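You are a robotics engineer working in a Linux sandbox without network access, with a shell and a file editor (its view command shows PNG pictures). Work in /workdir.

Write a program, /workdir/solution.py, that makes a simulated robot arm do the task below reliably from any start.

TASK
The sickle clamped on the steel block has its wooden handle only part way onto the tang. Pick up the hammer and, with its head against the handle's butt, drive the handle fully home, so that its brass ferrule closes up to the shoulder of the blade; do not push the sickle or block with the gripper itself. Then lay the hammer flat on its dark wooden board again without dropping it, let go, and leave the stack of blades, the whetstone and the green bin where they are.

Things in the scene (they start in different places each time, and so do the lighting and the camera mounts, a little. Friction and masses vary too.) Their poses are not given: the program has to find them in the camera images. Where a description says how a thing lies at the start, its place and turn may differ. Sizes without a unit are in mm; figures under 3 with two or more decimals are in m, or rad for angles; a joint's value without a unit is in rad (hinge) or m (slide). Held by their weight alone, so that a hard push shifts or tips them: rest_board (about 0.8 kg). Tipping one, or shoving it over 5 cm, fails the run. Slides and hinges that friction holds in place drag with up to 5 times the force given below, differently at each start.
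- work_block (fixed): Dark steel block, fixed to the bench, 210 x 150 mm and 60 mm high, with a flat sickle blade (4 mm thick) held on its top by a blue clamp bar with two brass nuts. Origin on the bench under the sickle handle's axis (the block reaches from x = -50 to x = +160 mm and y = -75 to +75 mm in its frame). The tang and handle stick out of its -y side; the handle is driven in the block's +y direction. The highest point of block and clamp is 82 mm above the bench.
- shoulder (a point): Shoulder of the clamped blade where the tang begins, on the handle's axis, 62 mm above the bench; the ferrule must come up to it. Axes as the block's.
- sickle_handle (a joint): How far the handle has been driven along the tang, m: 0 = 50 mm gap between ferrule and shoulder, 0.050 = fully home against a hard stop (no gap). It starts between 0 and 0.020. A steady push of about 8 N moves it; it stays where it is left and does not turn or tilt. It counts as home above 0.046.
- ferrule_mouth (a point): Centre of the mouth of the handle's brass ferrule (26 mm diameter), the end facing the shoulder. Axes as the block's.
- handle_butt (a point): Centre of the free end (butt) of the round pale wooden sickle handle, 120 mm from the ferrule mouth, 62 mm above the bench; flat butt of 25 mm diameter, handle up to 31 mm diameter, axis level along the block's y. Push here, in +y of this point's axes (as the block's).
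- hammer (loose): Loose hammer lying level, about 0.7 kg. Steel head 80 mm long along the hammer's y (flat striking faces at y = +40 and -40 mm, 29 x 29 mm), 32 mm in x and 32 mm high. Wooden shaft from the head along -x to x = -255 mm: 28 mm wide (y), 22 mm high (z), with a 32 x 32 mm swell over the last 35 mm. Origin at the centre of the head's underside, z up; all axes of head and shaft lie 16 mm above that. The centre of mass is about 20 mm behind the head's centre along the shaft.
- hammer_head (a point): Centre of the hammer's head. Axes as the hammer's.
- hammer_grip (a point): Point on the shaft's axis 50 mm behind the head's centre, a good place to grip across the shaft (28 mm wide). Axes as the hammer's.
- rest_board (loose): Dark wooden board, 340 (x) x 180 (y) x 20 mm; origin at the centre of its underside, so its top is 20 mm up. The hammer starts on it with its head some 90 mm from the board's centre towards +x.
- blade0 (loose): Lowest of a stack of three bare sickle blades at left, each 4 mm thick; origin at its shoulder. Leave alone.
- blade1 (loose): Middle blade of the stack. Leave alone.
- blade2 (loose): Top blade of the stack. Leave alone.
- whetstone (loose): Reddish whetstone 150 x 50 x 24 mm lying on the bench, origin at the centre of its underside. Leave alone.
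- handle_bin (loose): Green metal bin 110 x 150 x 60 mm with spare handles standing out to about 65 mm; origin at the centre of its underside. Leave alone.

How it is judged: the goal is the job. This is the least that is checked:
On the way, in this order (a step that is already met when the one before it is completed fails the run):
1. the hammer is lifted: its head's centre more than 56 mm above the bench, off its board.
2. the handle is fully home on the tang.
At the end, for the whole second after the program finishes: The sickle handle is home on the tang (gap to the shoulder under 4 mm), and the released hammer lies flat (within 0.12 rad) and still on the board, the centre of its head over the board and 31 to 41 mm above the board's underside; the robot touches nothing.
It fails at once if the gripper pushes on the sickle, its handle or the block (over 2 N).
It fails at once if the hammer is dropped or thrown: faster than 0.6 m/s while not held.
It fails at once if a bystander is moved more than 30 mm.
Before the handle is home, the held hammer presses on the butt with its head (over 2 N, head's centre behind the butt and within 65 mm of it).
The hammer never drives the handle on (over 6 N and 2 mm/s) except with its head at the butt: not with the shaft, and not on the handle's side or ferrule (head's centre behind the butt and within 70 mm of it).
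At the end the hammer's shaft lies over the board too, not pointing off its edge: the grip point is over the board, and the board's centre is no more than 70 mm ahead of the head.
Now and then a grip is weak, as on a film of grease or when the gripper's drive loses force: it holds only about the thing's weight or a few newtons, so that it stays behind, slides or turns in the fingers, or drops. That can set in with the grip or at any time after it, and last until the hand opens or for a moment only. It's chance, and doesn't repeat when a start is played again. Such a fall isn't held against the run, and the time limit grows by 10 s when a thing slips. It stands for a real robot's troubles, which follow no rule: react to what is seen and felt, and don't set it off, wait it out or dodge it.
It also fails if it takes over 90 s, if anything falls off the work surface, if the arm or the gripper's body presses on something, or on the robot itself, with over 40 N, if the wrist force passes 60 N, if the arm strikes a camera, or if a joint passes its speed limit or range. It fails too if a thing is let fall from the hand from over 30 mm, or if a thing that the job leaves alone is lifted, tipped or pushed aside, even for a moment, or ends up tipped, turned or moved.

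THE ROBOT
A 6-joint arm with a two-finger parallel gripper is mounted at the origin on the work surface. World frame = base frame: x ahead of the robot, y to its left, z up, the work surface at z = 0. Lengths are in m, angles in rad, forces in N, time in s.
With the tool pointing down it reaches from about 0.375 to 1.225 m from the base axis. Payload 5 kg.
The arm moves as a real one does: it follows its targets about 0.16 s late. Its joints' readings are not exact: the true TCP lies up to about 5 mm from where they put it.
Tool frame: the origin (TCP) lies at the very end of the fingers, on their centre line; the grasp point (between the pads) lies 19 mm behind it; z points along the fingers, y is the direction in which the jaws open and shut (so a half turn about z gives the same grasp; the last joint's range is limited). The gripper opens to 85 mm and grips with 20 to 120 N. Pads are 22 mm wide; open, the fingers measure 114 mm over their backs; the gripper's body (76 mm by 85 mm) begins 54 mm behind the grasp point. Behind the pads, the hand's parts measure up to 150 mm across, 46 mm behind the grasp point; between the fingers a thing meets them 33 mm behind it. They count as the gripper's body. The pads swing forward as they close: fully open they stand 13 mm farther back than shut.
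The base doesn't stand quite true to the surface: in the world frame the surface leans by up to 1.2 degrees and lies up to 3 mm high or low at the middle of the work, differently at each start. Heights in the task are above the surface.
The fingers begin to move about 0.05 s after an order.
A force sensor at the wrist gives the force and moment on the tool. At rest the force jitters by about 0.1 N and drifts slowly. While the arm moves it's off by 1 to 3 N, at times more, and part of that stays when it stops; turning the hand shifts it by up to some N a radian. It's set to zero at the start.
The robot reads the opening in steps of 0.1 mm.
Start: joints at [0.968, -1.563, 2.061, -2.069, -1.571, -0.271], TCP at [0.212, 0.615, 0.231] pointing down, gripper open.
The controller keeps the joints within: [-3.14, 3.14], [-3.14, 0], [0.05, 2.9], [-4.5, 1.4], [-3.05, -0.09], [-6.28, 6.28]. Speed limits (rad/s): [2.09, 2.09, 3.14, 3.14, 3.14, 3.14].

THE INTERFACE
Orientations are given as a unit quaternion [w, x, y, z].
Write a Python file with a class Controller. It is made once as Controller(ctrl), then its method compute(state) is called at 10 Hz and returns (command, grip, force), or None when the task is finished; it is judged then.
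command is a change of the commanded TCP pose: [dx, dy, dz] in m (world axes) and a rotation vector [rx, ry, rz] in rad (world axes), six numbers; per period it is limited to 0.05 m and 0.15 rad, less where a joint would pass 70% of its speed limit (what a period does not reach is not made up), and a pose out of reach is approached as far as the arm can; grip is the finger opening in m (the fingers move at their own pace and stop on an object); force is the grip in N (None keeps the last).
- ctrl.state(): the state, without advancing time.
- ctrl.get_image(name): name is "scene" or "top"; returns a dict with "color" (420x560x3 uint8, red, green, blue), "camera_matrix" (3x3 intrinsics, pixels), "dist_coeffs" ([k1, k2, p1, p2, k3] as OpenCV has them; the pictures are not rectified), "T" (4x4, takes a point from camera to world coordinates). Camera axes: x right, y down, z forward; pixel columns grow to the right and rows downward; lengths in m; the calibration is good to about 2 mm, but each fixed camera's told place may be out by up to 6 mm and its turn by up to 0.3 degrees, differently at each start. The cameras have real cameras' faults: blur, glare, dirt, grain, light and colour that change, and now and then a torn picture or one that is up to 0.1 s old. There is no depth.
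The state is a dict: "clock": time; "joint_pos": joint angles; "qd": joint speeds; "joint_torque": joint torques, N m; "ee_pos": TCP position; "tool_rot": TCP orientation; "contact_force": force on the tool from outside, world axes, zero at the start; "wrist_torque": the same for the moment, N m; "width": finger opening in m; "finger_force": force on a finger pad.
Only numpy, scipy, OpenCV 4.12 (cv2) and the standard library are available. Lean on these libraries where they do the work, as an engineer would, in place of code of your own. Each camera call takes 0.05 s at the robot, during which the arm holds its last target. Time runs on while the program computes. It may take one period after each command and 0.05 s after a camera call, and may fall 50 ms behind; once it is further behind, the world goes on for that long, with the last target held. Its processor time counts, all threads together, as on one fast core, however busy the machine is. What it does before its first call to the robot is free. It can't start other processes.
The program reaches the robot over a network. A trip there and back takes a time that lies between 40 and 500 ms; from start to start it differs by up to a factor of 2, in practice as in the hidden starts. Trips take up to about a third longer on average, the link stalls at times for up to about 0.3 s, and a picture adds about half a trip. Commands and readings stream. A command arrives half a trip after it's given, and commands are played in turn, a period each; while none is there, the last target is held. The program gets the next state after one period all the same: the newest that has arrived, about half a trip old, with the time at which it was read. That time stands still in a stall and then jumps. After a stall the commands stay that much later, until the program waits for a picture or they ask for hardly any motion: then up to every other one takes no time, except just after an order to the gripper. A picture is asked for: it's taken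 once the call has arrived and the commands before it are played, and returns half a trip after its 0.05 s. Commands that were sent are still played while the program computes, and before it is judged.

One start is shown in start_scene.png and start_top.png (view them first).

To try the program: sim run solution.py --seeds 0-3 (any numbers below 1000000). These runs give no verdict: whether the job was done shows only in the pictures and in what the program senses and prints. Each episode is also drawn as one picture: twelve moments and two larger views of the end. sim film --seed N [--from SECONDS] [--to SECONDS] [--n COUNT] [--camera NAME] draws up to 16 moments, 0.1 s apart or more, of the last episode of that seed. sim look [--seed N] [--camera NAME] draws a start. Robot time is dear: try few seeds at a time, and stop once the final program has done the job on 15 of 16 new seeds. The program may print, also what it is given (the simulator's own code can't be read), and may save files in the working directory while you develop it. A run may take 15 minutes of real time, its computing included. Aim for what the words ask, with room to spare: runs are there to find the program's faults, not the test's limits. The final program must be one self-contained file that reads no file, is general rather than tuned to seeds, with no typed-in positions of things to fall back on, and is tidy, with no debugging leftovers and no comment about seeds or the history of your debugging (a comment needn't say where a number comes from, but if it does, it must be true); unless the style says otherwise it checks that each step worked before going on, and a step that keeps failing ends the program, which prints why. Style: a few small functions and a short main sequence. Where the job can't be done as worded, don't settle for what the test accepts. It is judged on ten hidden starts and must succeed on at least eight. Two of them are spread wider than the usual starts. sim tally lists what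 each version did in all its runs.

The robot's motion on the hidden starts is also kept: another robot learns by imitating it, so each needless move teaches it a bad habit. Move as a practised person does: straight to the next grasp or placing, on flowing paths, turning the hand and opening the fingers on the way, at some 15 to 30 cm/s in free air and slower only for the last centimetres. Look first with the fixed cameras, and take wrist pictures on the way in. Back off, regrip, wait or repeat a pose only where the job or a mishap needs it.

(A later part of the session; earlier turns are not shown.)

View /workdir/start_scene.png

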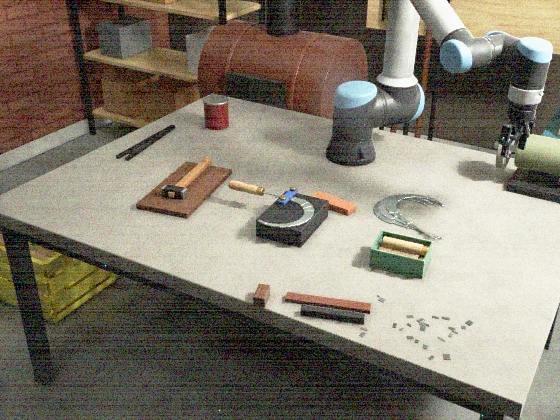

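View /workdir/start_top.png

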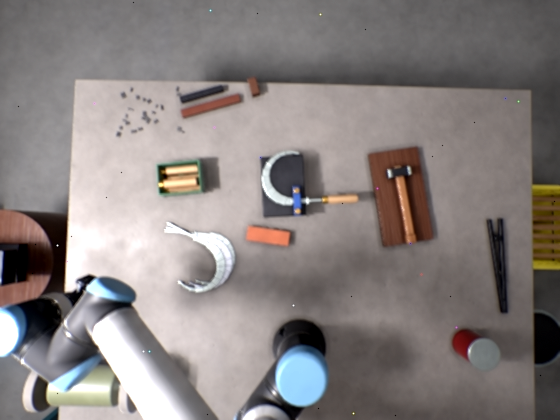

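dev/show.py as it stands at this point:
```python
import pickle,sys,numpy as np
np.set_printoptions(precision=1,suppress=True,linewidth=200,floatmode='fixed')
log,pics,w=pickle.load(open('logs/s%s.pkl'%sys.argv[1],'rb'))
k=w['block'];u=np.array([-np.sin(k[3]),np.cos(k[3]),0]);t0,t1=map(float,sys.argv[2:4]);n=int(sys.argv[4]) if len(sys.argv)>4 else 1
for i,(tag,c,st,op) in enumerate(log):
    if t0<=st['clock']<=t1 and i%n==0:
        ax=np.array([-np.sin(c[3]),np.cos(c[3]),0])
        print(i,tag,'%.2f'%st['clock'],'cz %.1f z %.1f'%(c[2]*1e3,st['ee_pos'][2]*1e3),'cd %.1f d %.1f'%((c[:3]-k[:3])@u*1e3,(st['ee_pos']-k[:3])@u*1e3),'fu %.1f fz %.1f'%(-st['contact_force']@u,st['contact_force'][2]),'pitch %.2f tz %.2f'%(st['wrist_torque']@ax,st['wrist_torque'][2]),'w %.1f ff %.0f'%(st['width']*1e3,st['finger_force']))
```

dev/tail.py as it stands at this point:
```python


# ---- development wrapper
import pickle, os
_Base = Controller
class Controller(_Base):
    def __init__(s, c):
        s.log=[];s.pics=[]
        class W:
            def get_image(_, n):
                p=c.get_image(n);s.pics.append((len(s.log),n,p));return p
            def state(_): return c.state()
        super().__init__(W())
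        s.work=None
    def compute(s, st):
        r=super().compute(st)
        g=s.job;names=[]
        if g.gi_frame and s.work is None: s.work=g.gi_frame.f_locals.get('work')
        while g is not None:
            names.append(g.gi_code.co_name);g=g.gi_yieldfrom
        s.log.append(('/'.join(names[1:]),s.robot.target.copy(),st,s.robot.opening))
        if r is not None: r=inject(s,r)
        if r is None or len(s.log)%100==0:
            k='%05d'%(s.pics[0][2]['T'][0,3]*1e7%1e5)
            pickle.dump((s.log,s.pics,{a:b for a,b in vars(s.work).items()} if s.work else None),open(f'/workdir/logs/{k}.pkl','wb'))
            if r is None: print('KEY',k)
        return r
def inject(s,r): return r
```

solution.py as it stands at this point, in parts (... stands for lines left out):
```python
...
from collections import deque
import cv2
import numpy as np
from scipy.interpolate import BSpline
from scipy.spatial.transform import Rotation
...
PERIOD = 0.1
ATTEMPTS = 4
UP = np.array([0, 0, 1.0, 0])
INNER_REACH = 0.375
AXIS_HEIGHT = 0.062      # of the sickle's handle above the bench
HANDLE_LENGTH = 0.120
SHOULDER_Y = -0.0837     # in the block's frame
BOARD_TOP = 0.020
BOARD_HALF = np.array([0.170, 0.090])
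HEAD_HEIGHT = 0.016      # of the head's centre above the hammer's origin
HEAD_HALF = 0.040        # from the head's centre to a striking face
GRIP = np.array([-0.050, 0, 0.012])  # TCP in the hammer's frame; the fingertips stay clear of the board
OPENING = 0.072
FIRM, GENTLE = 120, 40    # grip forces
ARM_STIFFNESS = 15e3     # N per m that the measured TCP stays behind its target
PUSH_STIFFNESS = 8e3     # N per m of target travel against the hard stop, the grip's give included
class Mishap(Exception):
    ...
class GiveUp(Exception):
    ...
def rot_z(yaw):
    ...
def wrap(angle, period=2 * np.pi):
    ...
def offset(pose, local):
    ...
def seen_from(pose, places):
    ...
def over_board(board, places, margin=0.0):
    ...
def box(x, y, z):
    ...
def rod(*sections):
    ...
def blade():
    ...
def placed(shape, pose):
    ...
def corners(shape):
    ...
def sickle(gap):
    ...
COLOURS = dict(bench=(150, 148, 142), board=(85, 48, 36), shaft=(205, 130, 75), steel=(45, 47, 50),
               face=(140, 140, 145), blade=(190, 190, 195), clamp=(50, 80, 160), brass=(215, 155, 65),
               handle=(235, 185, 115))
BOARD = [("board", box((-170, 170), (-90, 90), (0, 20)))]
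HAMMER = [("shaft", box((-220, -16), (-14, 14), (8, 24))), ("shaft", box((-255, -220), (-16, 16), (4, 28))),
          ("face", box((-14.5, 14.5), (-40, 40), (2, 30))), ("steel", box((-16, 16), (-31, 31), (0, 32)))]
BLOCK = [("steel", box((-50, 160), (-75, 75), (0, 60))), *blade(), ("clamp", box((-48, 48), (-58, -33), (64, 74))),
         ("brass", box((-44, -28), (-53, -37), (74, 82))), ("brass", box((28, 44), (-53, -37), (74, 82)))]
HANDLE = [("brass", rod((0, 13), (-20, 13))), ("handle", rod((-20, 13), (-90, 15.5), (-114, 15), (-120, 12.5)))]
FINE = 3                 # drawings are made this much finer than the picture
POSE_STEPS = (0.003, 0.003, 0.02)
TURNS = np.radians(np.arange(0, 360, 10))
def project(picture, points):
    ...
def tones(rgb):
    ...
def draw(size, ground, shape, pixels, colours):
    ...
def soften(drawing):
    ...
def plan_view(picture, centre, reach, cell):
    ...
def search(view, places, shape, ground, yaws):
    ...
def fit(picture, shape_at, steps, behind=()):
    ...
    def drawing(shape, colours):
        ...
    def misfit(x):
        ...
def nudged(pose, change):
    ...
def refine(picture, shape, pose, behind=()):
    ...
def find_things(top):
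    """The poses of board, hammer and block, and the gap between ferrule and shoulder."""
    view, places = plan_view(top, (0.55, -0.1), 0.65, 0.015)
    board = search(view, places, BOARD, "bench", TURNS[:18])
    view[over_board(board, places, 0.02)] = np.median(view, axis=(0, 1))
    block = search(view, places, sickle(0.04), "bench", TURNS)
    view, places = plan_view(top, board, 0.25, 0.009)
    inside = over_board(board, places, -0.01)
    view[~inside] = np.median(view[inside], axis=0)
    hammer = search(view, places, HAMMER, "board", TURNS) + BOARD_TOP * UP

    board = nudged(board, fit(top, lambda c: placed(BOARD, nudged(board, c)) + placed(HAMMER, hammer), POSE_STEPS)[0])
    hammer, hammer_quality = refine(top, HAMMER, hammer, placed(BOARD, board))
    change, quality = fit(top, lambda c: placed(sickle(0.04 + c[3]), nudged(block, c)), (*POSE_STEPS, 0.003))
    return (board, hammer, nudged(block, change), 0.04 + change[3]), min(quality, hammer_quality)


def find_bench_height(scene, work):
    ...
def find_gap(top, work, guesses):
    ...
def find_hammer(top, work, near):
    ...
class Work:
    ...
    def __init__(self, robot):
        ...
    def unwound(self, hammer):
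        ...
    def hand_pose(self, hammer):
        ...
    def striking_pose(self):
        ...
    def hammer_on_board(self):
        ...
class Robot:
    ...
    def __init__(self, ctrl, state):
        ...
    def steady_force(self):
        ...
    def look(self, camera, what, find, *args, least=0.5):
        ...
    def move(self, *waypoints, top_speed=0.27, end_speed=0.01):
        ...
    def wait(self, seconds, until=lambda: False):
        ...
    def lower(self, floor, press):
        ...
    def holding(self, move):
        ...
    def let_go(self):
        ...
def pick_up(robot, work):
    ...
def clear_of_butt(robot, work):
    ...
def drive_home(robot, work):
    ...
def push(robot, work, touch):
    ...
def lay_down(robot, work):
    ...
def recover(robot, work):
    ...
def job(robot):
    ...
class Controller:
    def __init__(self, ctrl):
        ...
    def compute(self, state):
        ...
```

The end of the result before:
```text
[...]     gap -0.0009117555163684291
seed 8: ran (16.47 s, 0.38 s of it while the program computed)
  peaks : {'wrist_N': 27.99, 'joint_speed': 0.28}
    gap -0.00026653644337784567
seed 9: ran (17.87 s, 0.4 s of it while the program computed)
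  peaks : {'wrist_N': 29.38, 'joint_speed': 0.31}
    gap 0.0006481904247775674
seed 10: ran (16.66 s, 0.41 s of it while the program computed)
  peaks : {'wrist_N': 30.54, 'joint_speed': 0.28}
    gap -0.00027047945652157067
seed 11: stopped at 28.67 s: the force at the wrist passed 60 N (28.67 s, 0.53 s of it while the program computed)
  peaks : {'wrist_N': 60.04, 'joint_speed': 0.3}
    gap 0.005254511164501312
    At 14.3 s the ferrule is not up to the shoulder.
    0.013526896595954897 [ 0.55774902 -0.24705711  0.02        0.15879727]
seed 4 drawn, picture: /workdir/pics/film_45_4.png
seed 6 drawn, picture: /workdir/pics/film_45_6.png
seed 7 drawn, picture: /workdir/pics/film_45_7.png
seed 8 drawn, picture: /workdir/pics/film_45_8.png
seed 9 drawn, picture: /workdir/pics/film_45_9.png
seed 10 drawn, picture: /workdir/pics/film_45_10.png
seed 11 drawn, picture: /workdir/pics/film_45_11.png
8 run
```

```bash
cd /workdir; python3 dev/show.py 11 8 30 2; cat > dev/t6.py <<'E'
import sys;sys.path.insert(0,'.')
from solution import *
import pickle
l5=pickle.load(open('logs/s5.pkl','rb'));l=pickle.load(open('logs/s11.pkl','rb'))
print(find_things(l5[1][0][2]));print(l[2])
ims=[l5[1][0][2]]+[p[2] for p in l[1] if p[1]=='top'][:3]
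ims=[cv2.resize(i['color'][70:330,150:480],None,fx=2.5,fy=2.5,interpolation=cv2.INTER_CUBIC) for i in ims]
cv2.imwrite('dev/m.png',np.vstack([np.hstack(ims[:2]),np.hstack(ims[2:])])[...,::-1])
E
python3 dev/t6.py
```

View /workdir/dev/m.png

```text
Traceback (most recent call last):
  File "/workdir/dev/show.py", line 3, in <module>
    log,pics,w=pickle.load(open('logs/s%s.pkl'%sys.argv[1],'rb'))
                           ~~~~^^^^^^^^^^^^^^^^^^^^^^^^^^^^^^^^^
FileNotFoundError: [Errno 2] No such file or directory: 'logs/s11.pkl'
Traceback (most recent call last):
  File "/workdir/dev/t6.py", line 4, in <module>
    l5=pickle.load(open('logs/s5.pkl','rb'));l=pickle.load(open('logs/s11.pkl','rb'))
                                                           ~~~~^^^^^^^^^^^^^^^^^^^^^
FileNotFoundError: [Errno 2] No such file or directory: 'logs/s11.pkl'
```

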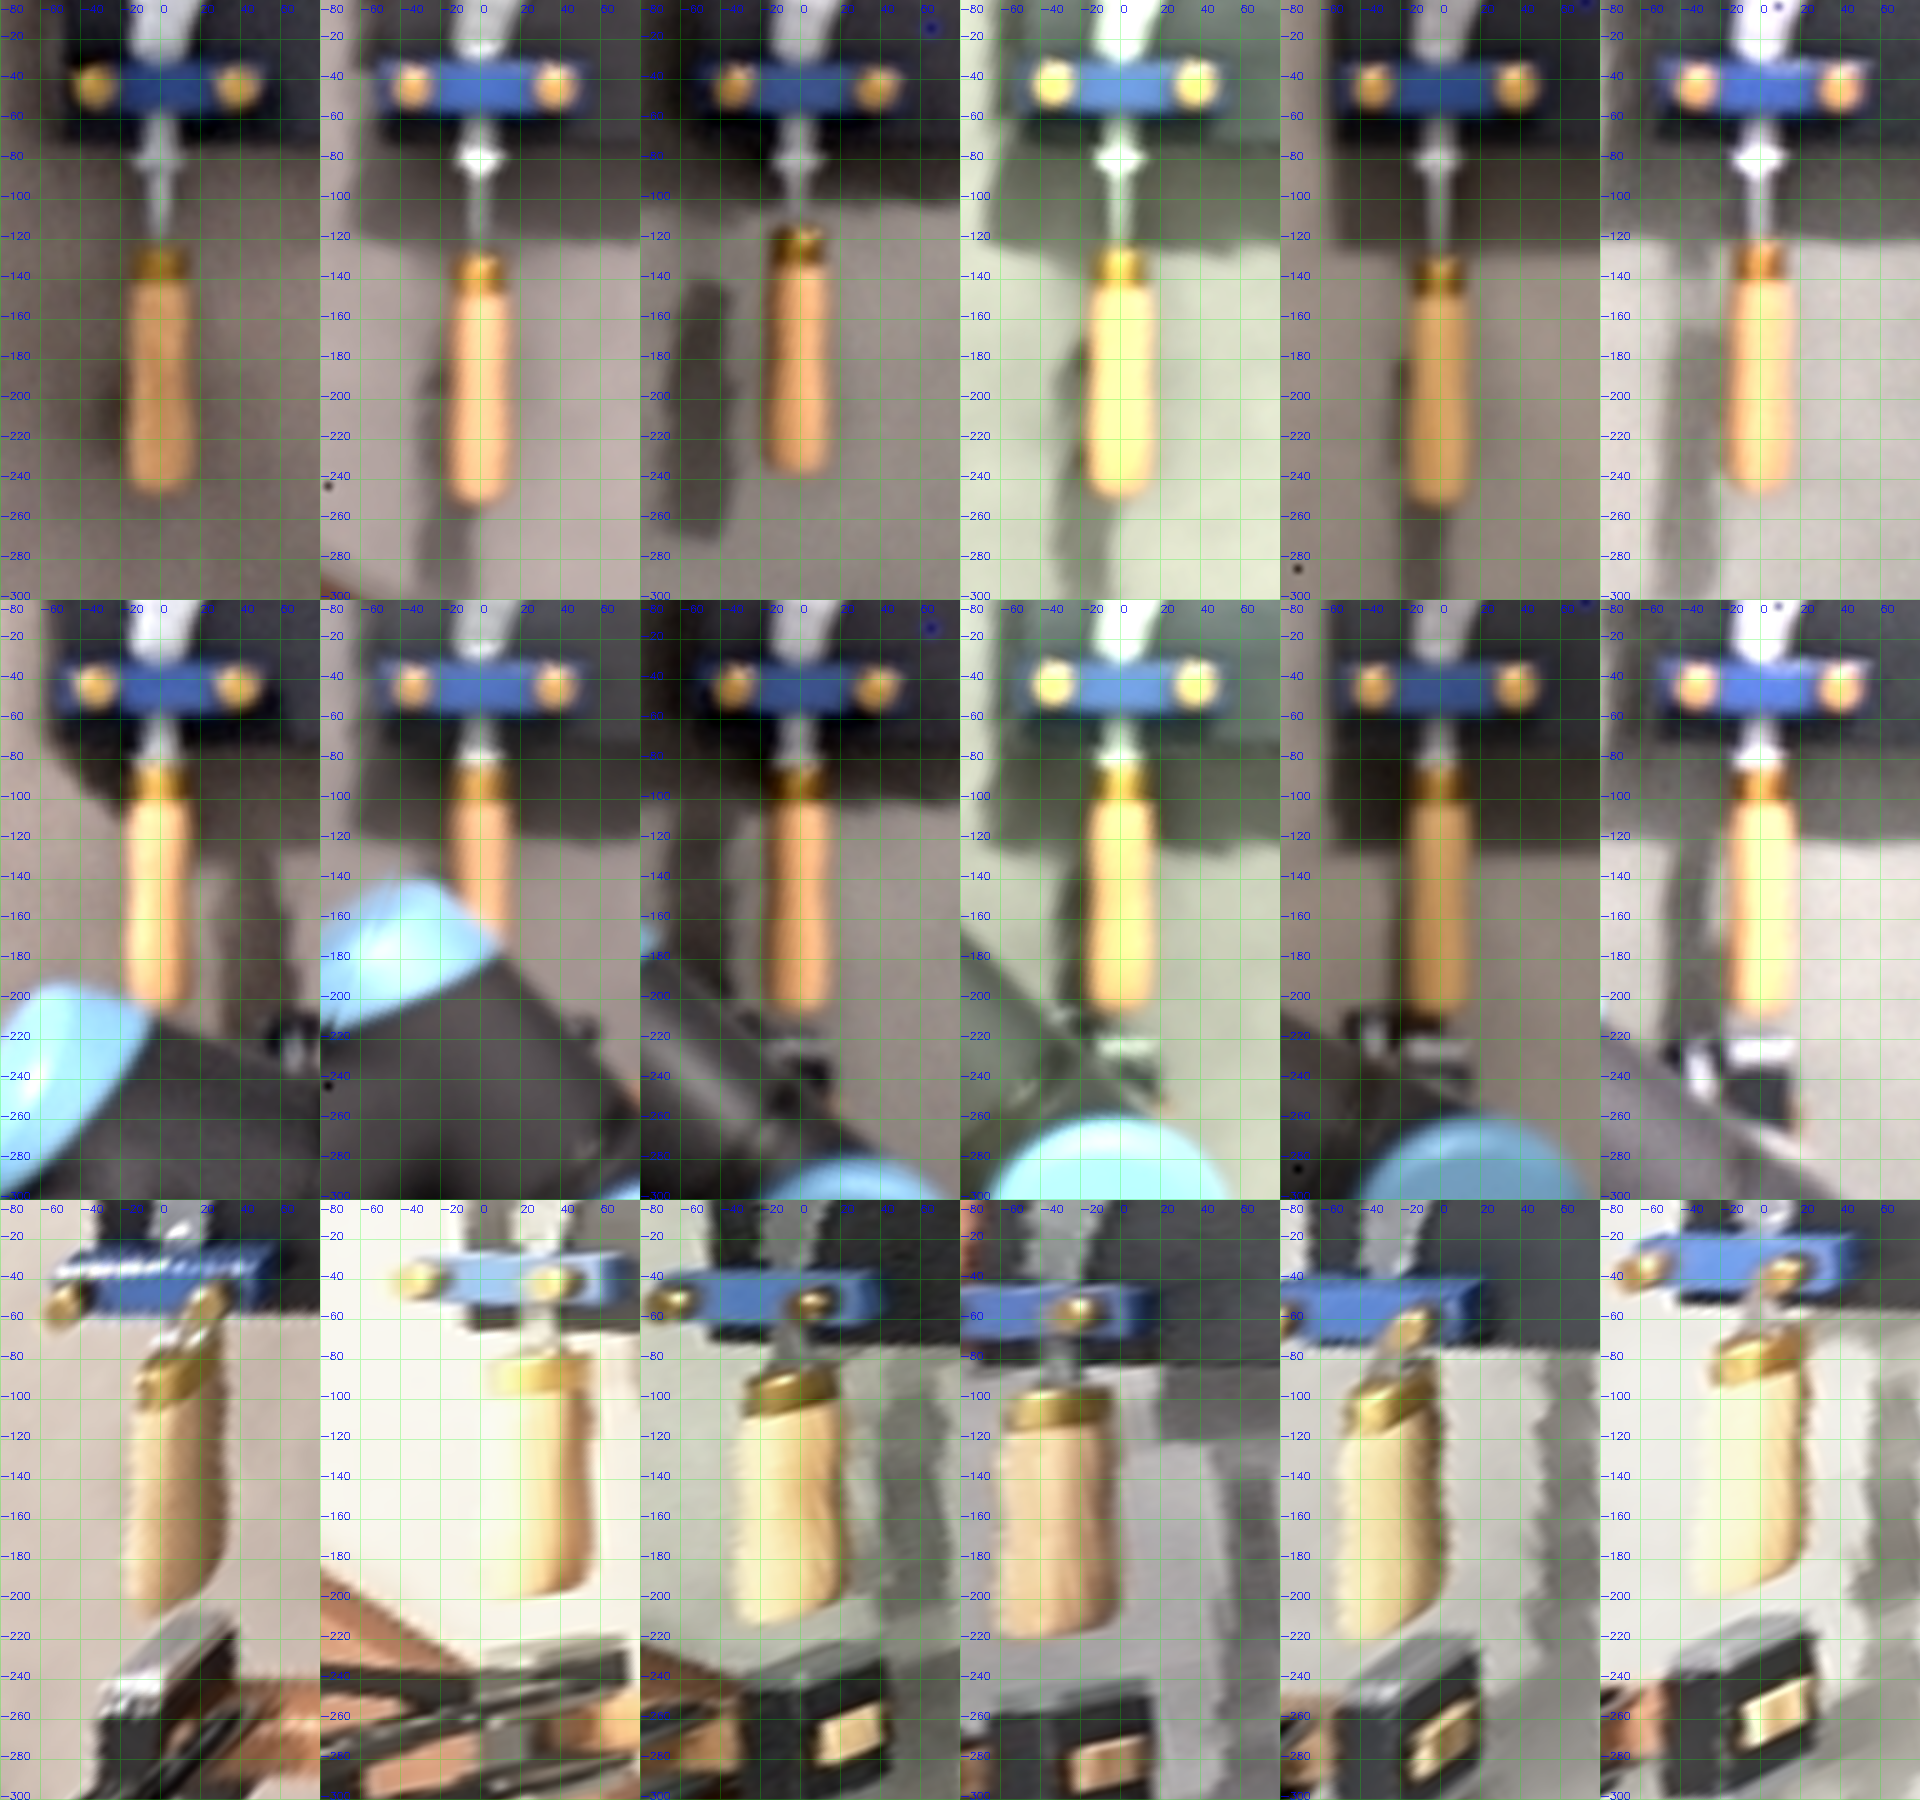

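```bash
cd /workdir; ls logs; mv logs/[0-9]*.pkl logs/s11.pkl; sed -i "s/if r is None or len(s.log)%100==0:/if r is None or len(s.log)%20==0:/; s/if r is None: print('KEY',k)/if len(s.log)<=20: print('KEY',k)/" dev/tail.py; python3 dev/show.py 11 9 20 3; python3 dev/t6.py
```

View /workdir/dev/m.png

```text
15743.pkl
s0.pkl
s1.pkl
s10.pkl
s2.pkl
s3.pkl
s4.pkl
s5.pkl
s6.pkl
s7.pkl
s8.pkl
s9.pkl
81 drive_home/holding 9.27 cz 58.3 z 58.0 cd -274.3 d -290.7 fu 13.3 fz -8.4 pitch 1.02 tz -0.58 w 24.6 ff 119
84 drive_home/holding 9.57 cz 58.3 z 58.0 cd -265.3 d -281.8 fu 13.2 fz -8.7 pitch 1.04 tz -0.58 w 24.6 ff 119
87 drive_home/holding 9.87 cz 58.3 z 58.0 cd -256.3 d -272.8 fu 12.7 fz -8.2 pitch 1.03 tz -0.57 w 24.6 ff 119
90 drive_home/holding 10.17 cz 58.3 z 58.0 cd -251.1 d -263.8 fu 13.2 fz -8.3 pitch 1.05 tz -0.57 w 24.6 ff 119
93 drive_home/holding 10.47 cz 58.3 z 58.0 cd -249.3 d -255.5 fu 12.2 fz -9.3 pitch 0.98 tz -0.56 w 24.6 ff 119
96 drive_home/holding 10.77 cz 58.3 z 58.0 cd -248.4 d -251.2 fu 12.5 fz -9.2 pitch 0.94 tz -0.56 w 24.6 ff 119
99 drive_home/holding 11.07 cz 58.3 z 58.0 cd -246.9 d -249.6 fu 12.3 fz -8.9 pitch 0.93 tz -0.56 w 24.6 ff 119
102 drive_home/holding 11.37 cz 58.3 z 58.0 cd -245.6 d -248.4 fu 12.4 fz -9.1 pitch 0.95 tz -0.57 w 24.6 ff 119
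105 drive_home/holding 11.67 cz 58.3 z 58.0 cd -244.3 d -247.1 fu 12.4 fz -9.5 pitch 0.95 tz -0.55 w 24.6 ff 119
108 drive_home/holding 11.97 cz 58.3 z 57.9 cd -243.0 d -245.8 fu 12.2 fz -8.8 pitch 0.93 tz -0.54 w 24.6 ff 119
111 drive_home/holding 12.27 cz 58.3 z 58.0 cd -241.8 d -244.6 fu 16.6 fz -8.7 pitch 1.40 tz -0.73 w 24.6 ff 119
114 lay_down/holding 12.56 cz 68.4 z 58.2 cd -269.9 d -243.9 fu 26.0 fz -8.5 pitch 2.05 tz -1.16 w 24.6 ff 120
117 lay_down/holding 12.87 cz 77.2 z 60.0 cd -341.0 d -246.7 fu -1.2 fz -7.9 pitch 0.17 tz -0.01 w 24.6 ff 119
120 lay_down/holding 13.17 cz 76.2 z 70.3 cd -421.4 d -285.1 fu -1.0 fz -6.5 pitch 0.16 tz 0.01 w 24.6 ff 119
123 lay_down/holding 13.47 cz 58.4 z 77.0 cd -473.6 d -358.9 fu -0.6 fz -7.6 pitch 0.17 tz -0.01 w 24.6 ff 119
126 lay_down/holding 13.77 cz 42.1 z 72.0 cd -483.3 d -436.1 fu 0.3 fz -6.7 pitch 0.19 tz -0.02 w 24.6 ff 119
129 lay_down/holding 14.07 cz 35.6 z 53.7 cd -484.0 d -475.2 fu 0.7 fz -6.6 pitch 0.19 tz -0.01 w 24.6 ff 119
132 recover/wait 15.72 cz 35.4 z 35.0 cd -484.0 d -483.6 fu -0.3 fz -5.3 pitch 0.15 tz -0.00 w 24.6 ff 119
135 recover/wait 16.02 cz 35.4 z 35.0 cd -484.0 d -483.6 fu -0.2 fz -5.4 pitch 0.16 tz 0.00 w 24.6 ff 119
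138 recover/move 16.32 cz 35.4 z 35.0 cd -484.0 d -483.6 fu -0.1 fz -5.4 pitch 0.14 tz -0.01 w 24.6 ff 119
141 recover/lower 16.62 cz 33.9 z 35.0 cd -484.0 d -483.6 fu -0.1 fz -5.6 pitch 0.15 tz 0.00 w 24.6 ff 119
144 recover/lower 16.93 cz 32.9 z 34.7 cd -484.0 d -483.7 fu -0.4 fz -3.7 pitch 0.15 tz 0.02 w 24.6 ff 120
147 recover/let_go/wait 17.23 cz 32.6 z 34.3 cd -484.0 d -484.5 fu -4.3 fz 21.9 pitch 1.29 tz 0.03 w 24.6 ff 123
150 recover/let_go/wait 17.52 cz 32.6 z 33.3 cd -484.0 d -484.4 fu -0.1 fz -0.3 pitch 0.03 tz -0.00 w 32.9 ff 0
153 recover/move 17.82 cz 62.5 z 32.6 cd -486.0 d -484.0 fu -0.1 fz -0.1 pitch 0.00 tz -0.00 w 71.9 ff 0
156 recover/move 18.12 cz 124.8 z 37.8 cd -511.3 d -484.0 fu 0.1 fz -0.8 pitch 0.00 tz 0.02 w 71.9 ff 0
159 recover/move 18.43 cz 160.4 z 77.1 cd -565.3 d -490.2 fu 0.0 fz -1.2 pitch -0.05 tz -0.01 w 71.9 ff 0
162 recover/move 18.73 cz 169.5 z 134.0 cd -616.5 d -524.4 fu -0.1 fz 0.5 pitch -0.06 tz -0.01 w 71.9 ff 0
165 recover/move 19.02 cz 170.0 z 162.8 cd -634.1 d -579.4 fu -0.3 fz -0.0 pitch 0.02 tz -0.01 w 71.9 ff 0
168 pick_up/move 19.32 cz 169.3 z 169.5 cd -630.3 d -621.3 fu -0.3 fz 0.4 pitch 0.05 tz 0.00 w 71.9 ff 0
((array([ 0.4402409 , -0.42027493,  0.        ,  2.95937233]), array([ 0.58381554, -0.40676286,  0.02      ,  6.03023588]), array([0.59201389, 0.22298542, 0.        , 6.14659432]), np.float64(0.0020276781022548693)), np.float32(0.40507883))
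{'board': array([ 0.45569812, -0.26926627,  0.        ,  0.18307344]), 'hammer': array([ 0.55774902, -0.24705711,  0.02      ,  0.15879727]), 'block': array([0.5217918 , 0.22683764, 0.        , 0.0714776 ]), 'gap': np.float64(0.013526896595954897), 'bench_height': poly1d([-0.00610175, -0.00014146]), 'ahead': array([-0.07141675,  0.99744656,  0.        ,  0.        ]), 'rest': array([ 0.55894344, -0.25015076,  0.02      ,  0.18307344]), 'hold': array([0., 0., 0., 0.]), 'drag': np.float64(12.203737093788442), 'home': np.False_}
```

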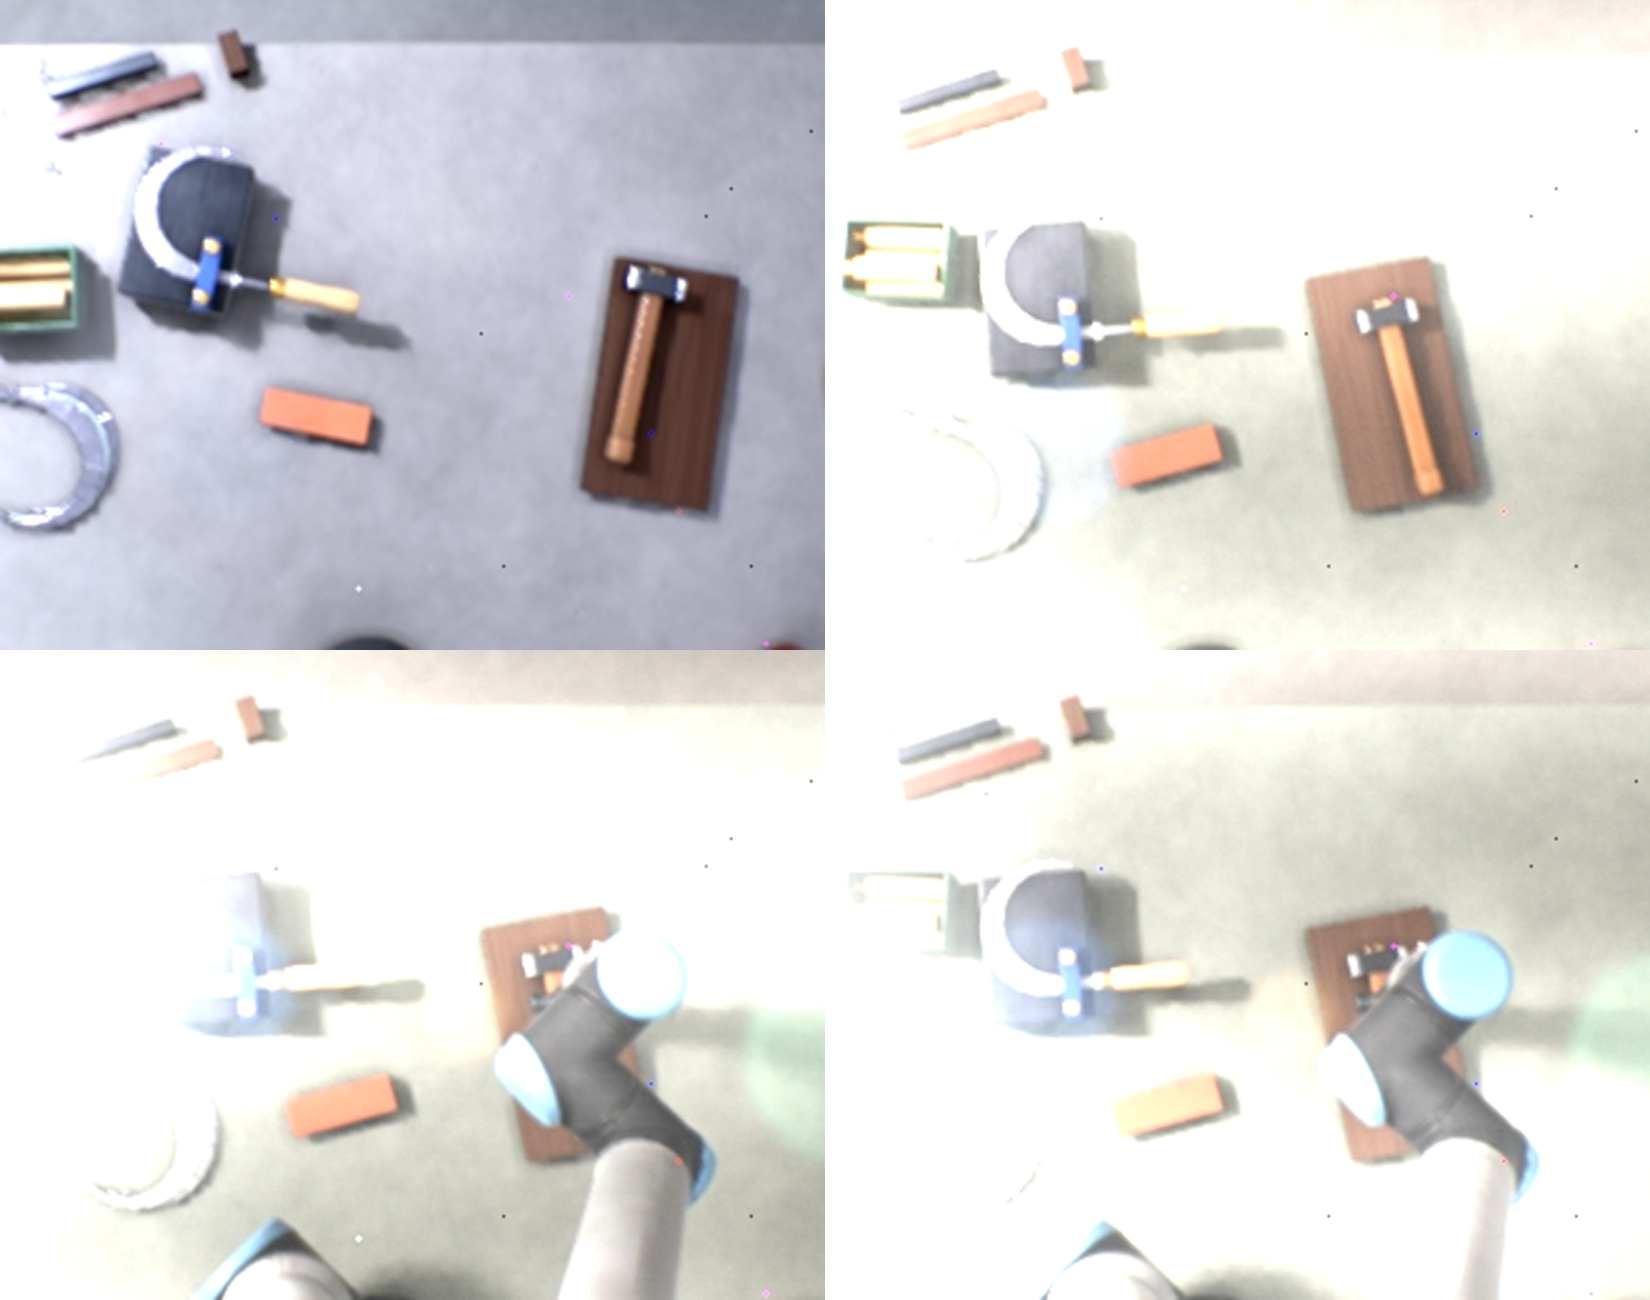

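```bash
cd /workdir; mkdir -p looks; for s in $(seq 200 349); do f=$(sim look --seed $s --camera top | awk '{print $2}'); mv $f looks/$s.png; done; cat > dev/t7.py <<'E'
import sys;sys.path.insert(0,'.')
from solution import *
import pickle,glob
top=pickle.load(open('logs/s5.pkl','rb'))[1][0][2]
view, places = plan_view(top, (0.55, -0.1), 0.65, 0.015)
board = search(view, places, BOARD, "bench", TURNS[:18])
view[over_board(board, places, 0.02)] = np.median(view, axis=(0, 1))
b=search(view, places, sickle(0.04), "bench", TURNS);print(b)
print(search(*plan_view(top,b,.33,.007),sickle(.04),'bench',b[3]+np.radians(np.arange(-20,21,4))))
T=np.array([pickle.load(open(f,'rb'))['top'][0]['T'] for f in glob.glob('data/*')]);print(T.mean(0).round(3),T.std(0).round(3))
print([pickle.load(open(f,'rb'))['top'][0]['camera_matrix'][0] for f in glob.glob('data/*')[:4]])
E
python3 dev/t7.py
```

```text
[0.605      0.24       0.         6.10865238]
[0.611      0.26       0.         6.10865238]
[[-7.000e-03 -9.980e-01  5.500e-02  4.300e-01]
 [-1.000e+00  7.000e-03  1.000e-03  5.700e-02]
 [-1.000e-03 -5.500e-02 -9.980e-01  1.218e+00]
 [ 0.000e+00  0.000e+00  0.000e+00  1.000e+00]] [[0.017 0.001 0.015 0.016]
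 [0.    0.017 0.019 0.016]
 [0.019 0.015 0.001 0.013]
 [0.    0.    0.    0.   ]]
[array([341.29375,   0.     , 281.18875]), array([341.29375,   0.     , 281.18875]), array([341.29375,   0.     , 281.18875]), array([341.29375,   0.     , 281.18875])]
```

```bash
cd /workdir; python3 - <<'E'
t=open('solution.py').read()
t=t.replace('''    block = search(view, places, sickle(0.04), "bench", TURNS)
''','''    block = search(view, places, sickle(0.04), "bench", TURNS)
    block = search(*plan_view(top, block, 0.33, 0.007), sickle(0.04), "bench", block[3] + np.radians(np.arange(-12, 13, 3)))
''')
open('solution.py','w').write(t)
E
cat > dev/t8.py <<'E'
import os;os.environ['OMP_NUM_THREADS']=os.environ['OPENBLAS_NUM_THREADS']='1'
import sys;sys.path.insert(0,'.')
from solution import *
import pickle,glob
from multiprocessing import Pool
D=[pickle.load(open(f,'rb'))['top'][0] for f in glob.glob('data/*')]
T=np.mean([d['T'] for d in D],0);T[:3,:3]=Rotation.from_matrix(T[:3,:3]).as_matrix()
P={f[6:-4]:dict(D[0],T=T,color=cv2.imread(f)[...,::-1].copy()) for f in sorted(glob.glob('looks/*'))}
P.update({f[5:-4]:pickle.load(open(f,'rb'))['top'][0] for f in glob.glob('data/*')})
P.update({f[5:-4]:pickle.load(open(f,'rb'))[1][0][2] for f in glob.glob('logs/s*')})
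def go(k):
    top=P[k];(b,h,kk,g),q=find_things(top)
    o=cv2.resize(top['color'],None,fx=1.5,fy=1.5,interpolation=cv2.INTER_CUBIC)
    for m,p in placed(BOARD,b)+placed(HAMMER,h)+placed(sickle(g),kk):
        if m!='blade':cv2.polylines(o,[cv2.convexHull(np.int32((project(top,p)*1.5+.25)*16))],True,(0,255,0),1,cv2.LINE_AA,4)
    o=o[140:440,260:710].copy();cv2.putText(o,'%s q%.2f g%.0f'%(k,q,g*1e3),(0,290),0,.6,(0,0,255),2)
    return q,k,g,b,h,kk,o
R=sorted(Pool(4).map(go,list(P)),key=lambda r:r[0])
print([(r[1],round(float(r[0]),2),round(r[2]*1e3)) for r in R[:24]]);print(np.sort([r[2]*1e3 for r in R]).round())
print('head in board',np.array([[f(np.abs([seen_from(r[3],r[4]) for r in R]),0) for f in(np.min,np.max)]]))
pickle.dump([r[:6] for r in R],open('dev/R2.pkl','wb'))
cv2.imwrite('dev/m.png',np.vstack([np.hstack([r[-1] for r in R[i:i+4]]) for i in range(0,20,4)])[...,::-1])
E
python3 dev/t8.py
```

View /workdir/dev/m.png

```text
[('345', 0.36, 45), ('s11', 0.51, 47), ('213', 0.57, 34), ('313', 0.59, 38), ('s1', 0.61, 45), ('s9', 0.62, 34), ('261', 0.62, 34), ('339', 0.64, 45), ('239', 0.65, 35), ('s118', 0.66, 40), ('s116', 0.66, 42), ('272', 0.68, 37), ('s5', 0.69, 50), ('s7', 0.69, 45), ('341', 0.69, 45), ('248', 0.7, 38), ('s123', 0.7, 50), ('243', 0.7, 44), ('335', 0.72, 18), ('267', 0.72, 40), ('336', 0.72, 38), ('s0', 0.73, 34), ('262', 0.73, 32), ('265', 0.73, 26)]
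[18. 26. 27. 28. 28. 29. 29. 29. 30. 30. 31. 31. 31. 31. 31. 31. 31. 32.
 32. 32. 32. 32. 32. 32. 32. 32. 32. 33. 33. 33. 34. 34. 34. 34. 34. 34.
 34. 34. 34. 34. 34. 34. 34. 34. 34. 34. 34. 35. 35. 35. 35. 35. 35. 35.
 35. 35. 35. 36. 36. 36. 36. 36. 36. 36. 36. 36. 36. 36. 36. 36. 36. 36.
 37. 37. 37. 37. 37. 37. 37. 38. 38. 38. 38. 38. 38. 38. 38. 39. 39. 39.
 39. 39. 39. 39. 39. 39. 39. 39. 39. 39. 40. 40. 40. 40. 40. 40. 40. 40.
 40. 40. 40. 41. 41. 41. 41. 41. 41. 42. 42. 42. 42. 42. 42. 42. 42. 42.
 43. 43. 43. 43. 43. 43. 44. 44. 44. 44. 44. 44. 44. 44. 44. 44. 44. 45.
 45. 45. 45. 45. 45. 45. 45. 45. 45. 45. 45. 45. 46. 46. 46. 46. 46. 47.
 47. 47. 47. 47. 47. 47. 47. 48. 48. 48. 48. 48. 48. 48. 49. 49. 49. 49.
 50. 50. 50. 50. 51. 52.]
head in board [[[7.41863667e-02 1.24027681e-04]
  [1.47066521e-01 4.09623506e-02]]]
```

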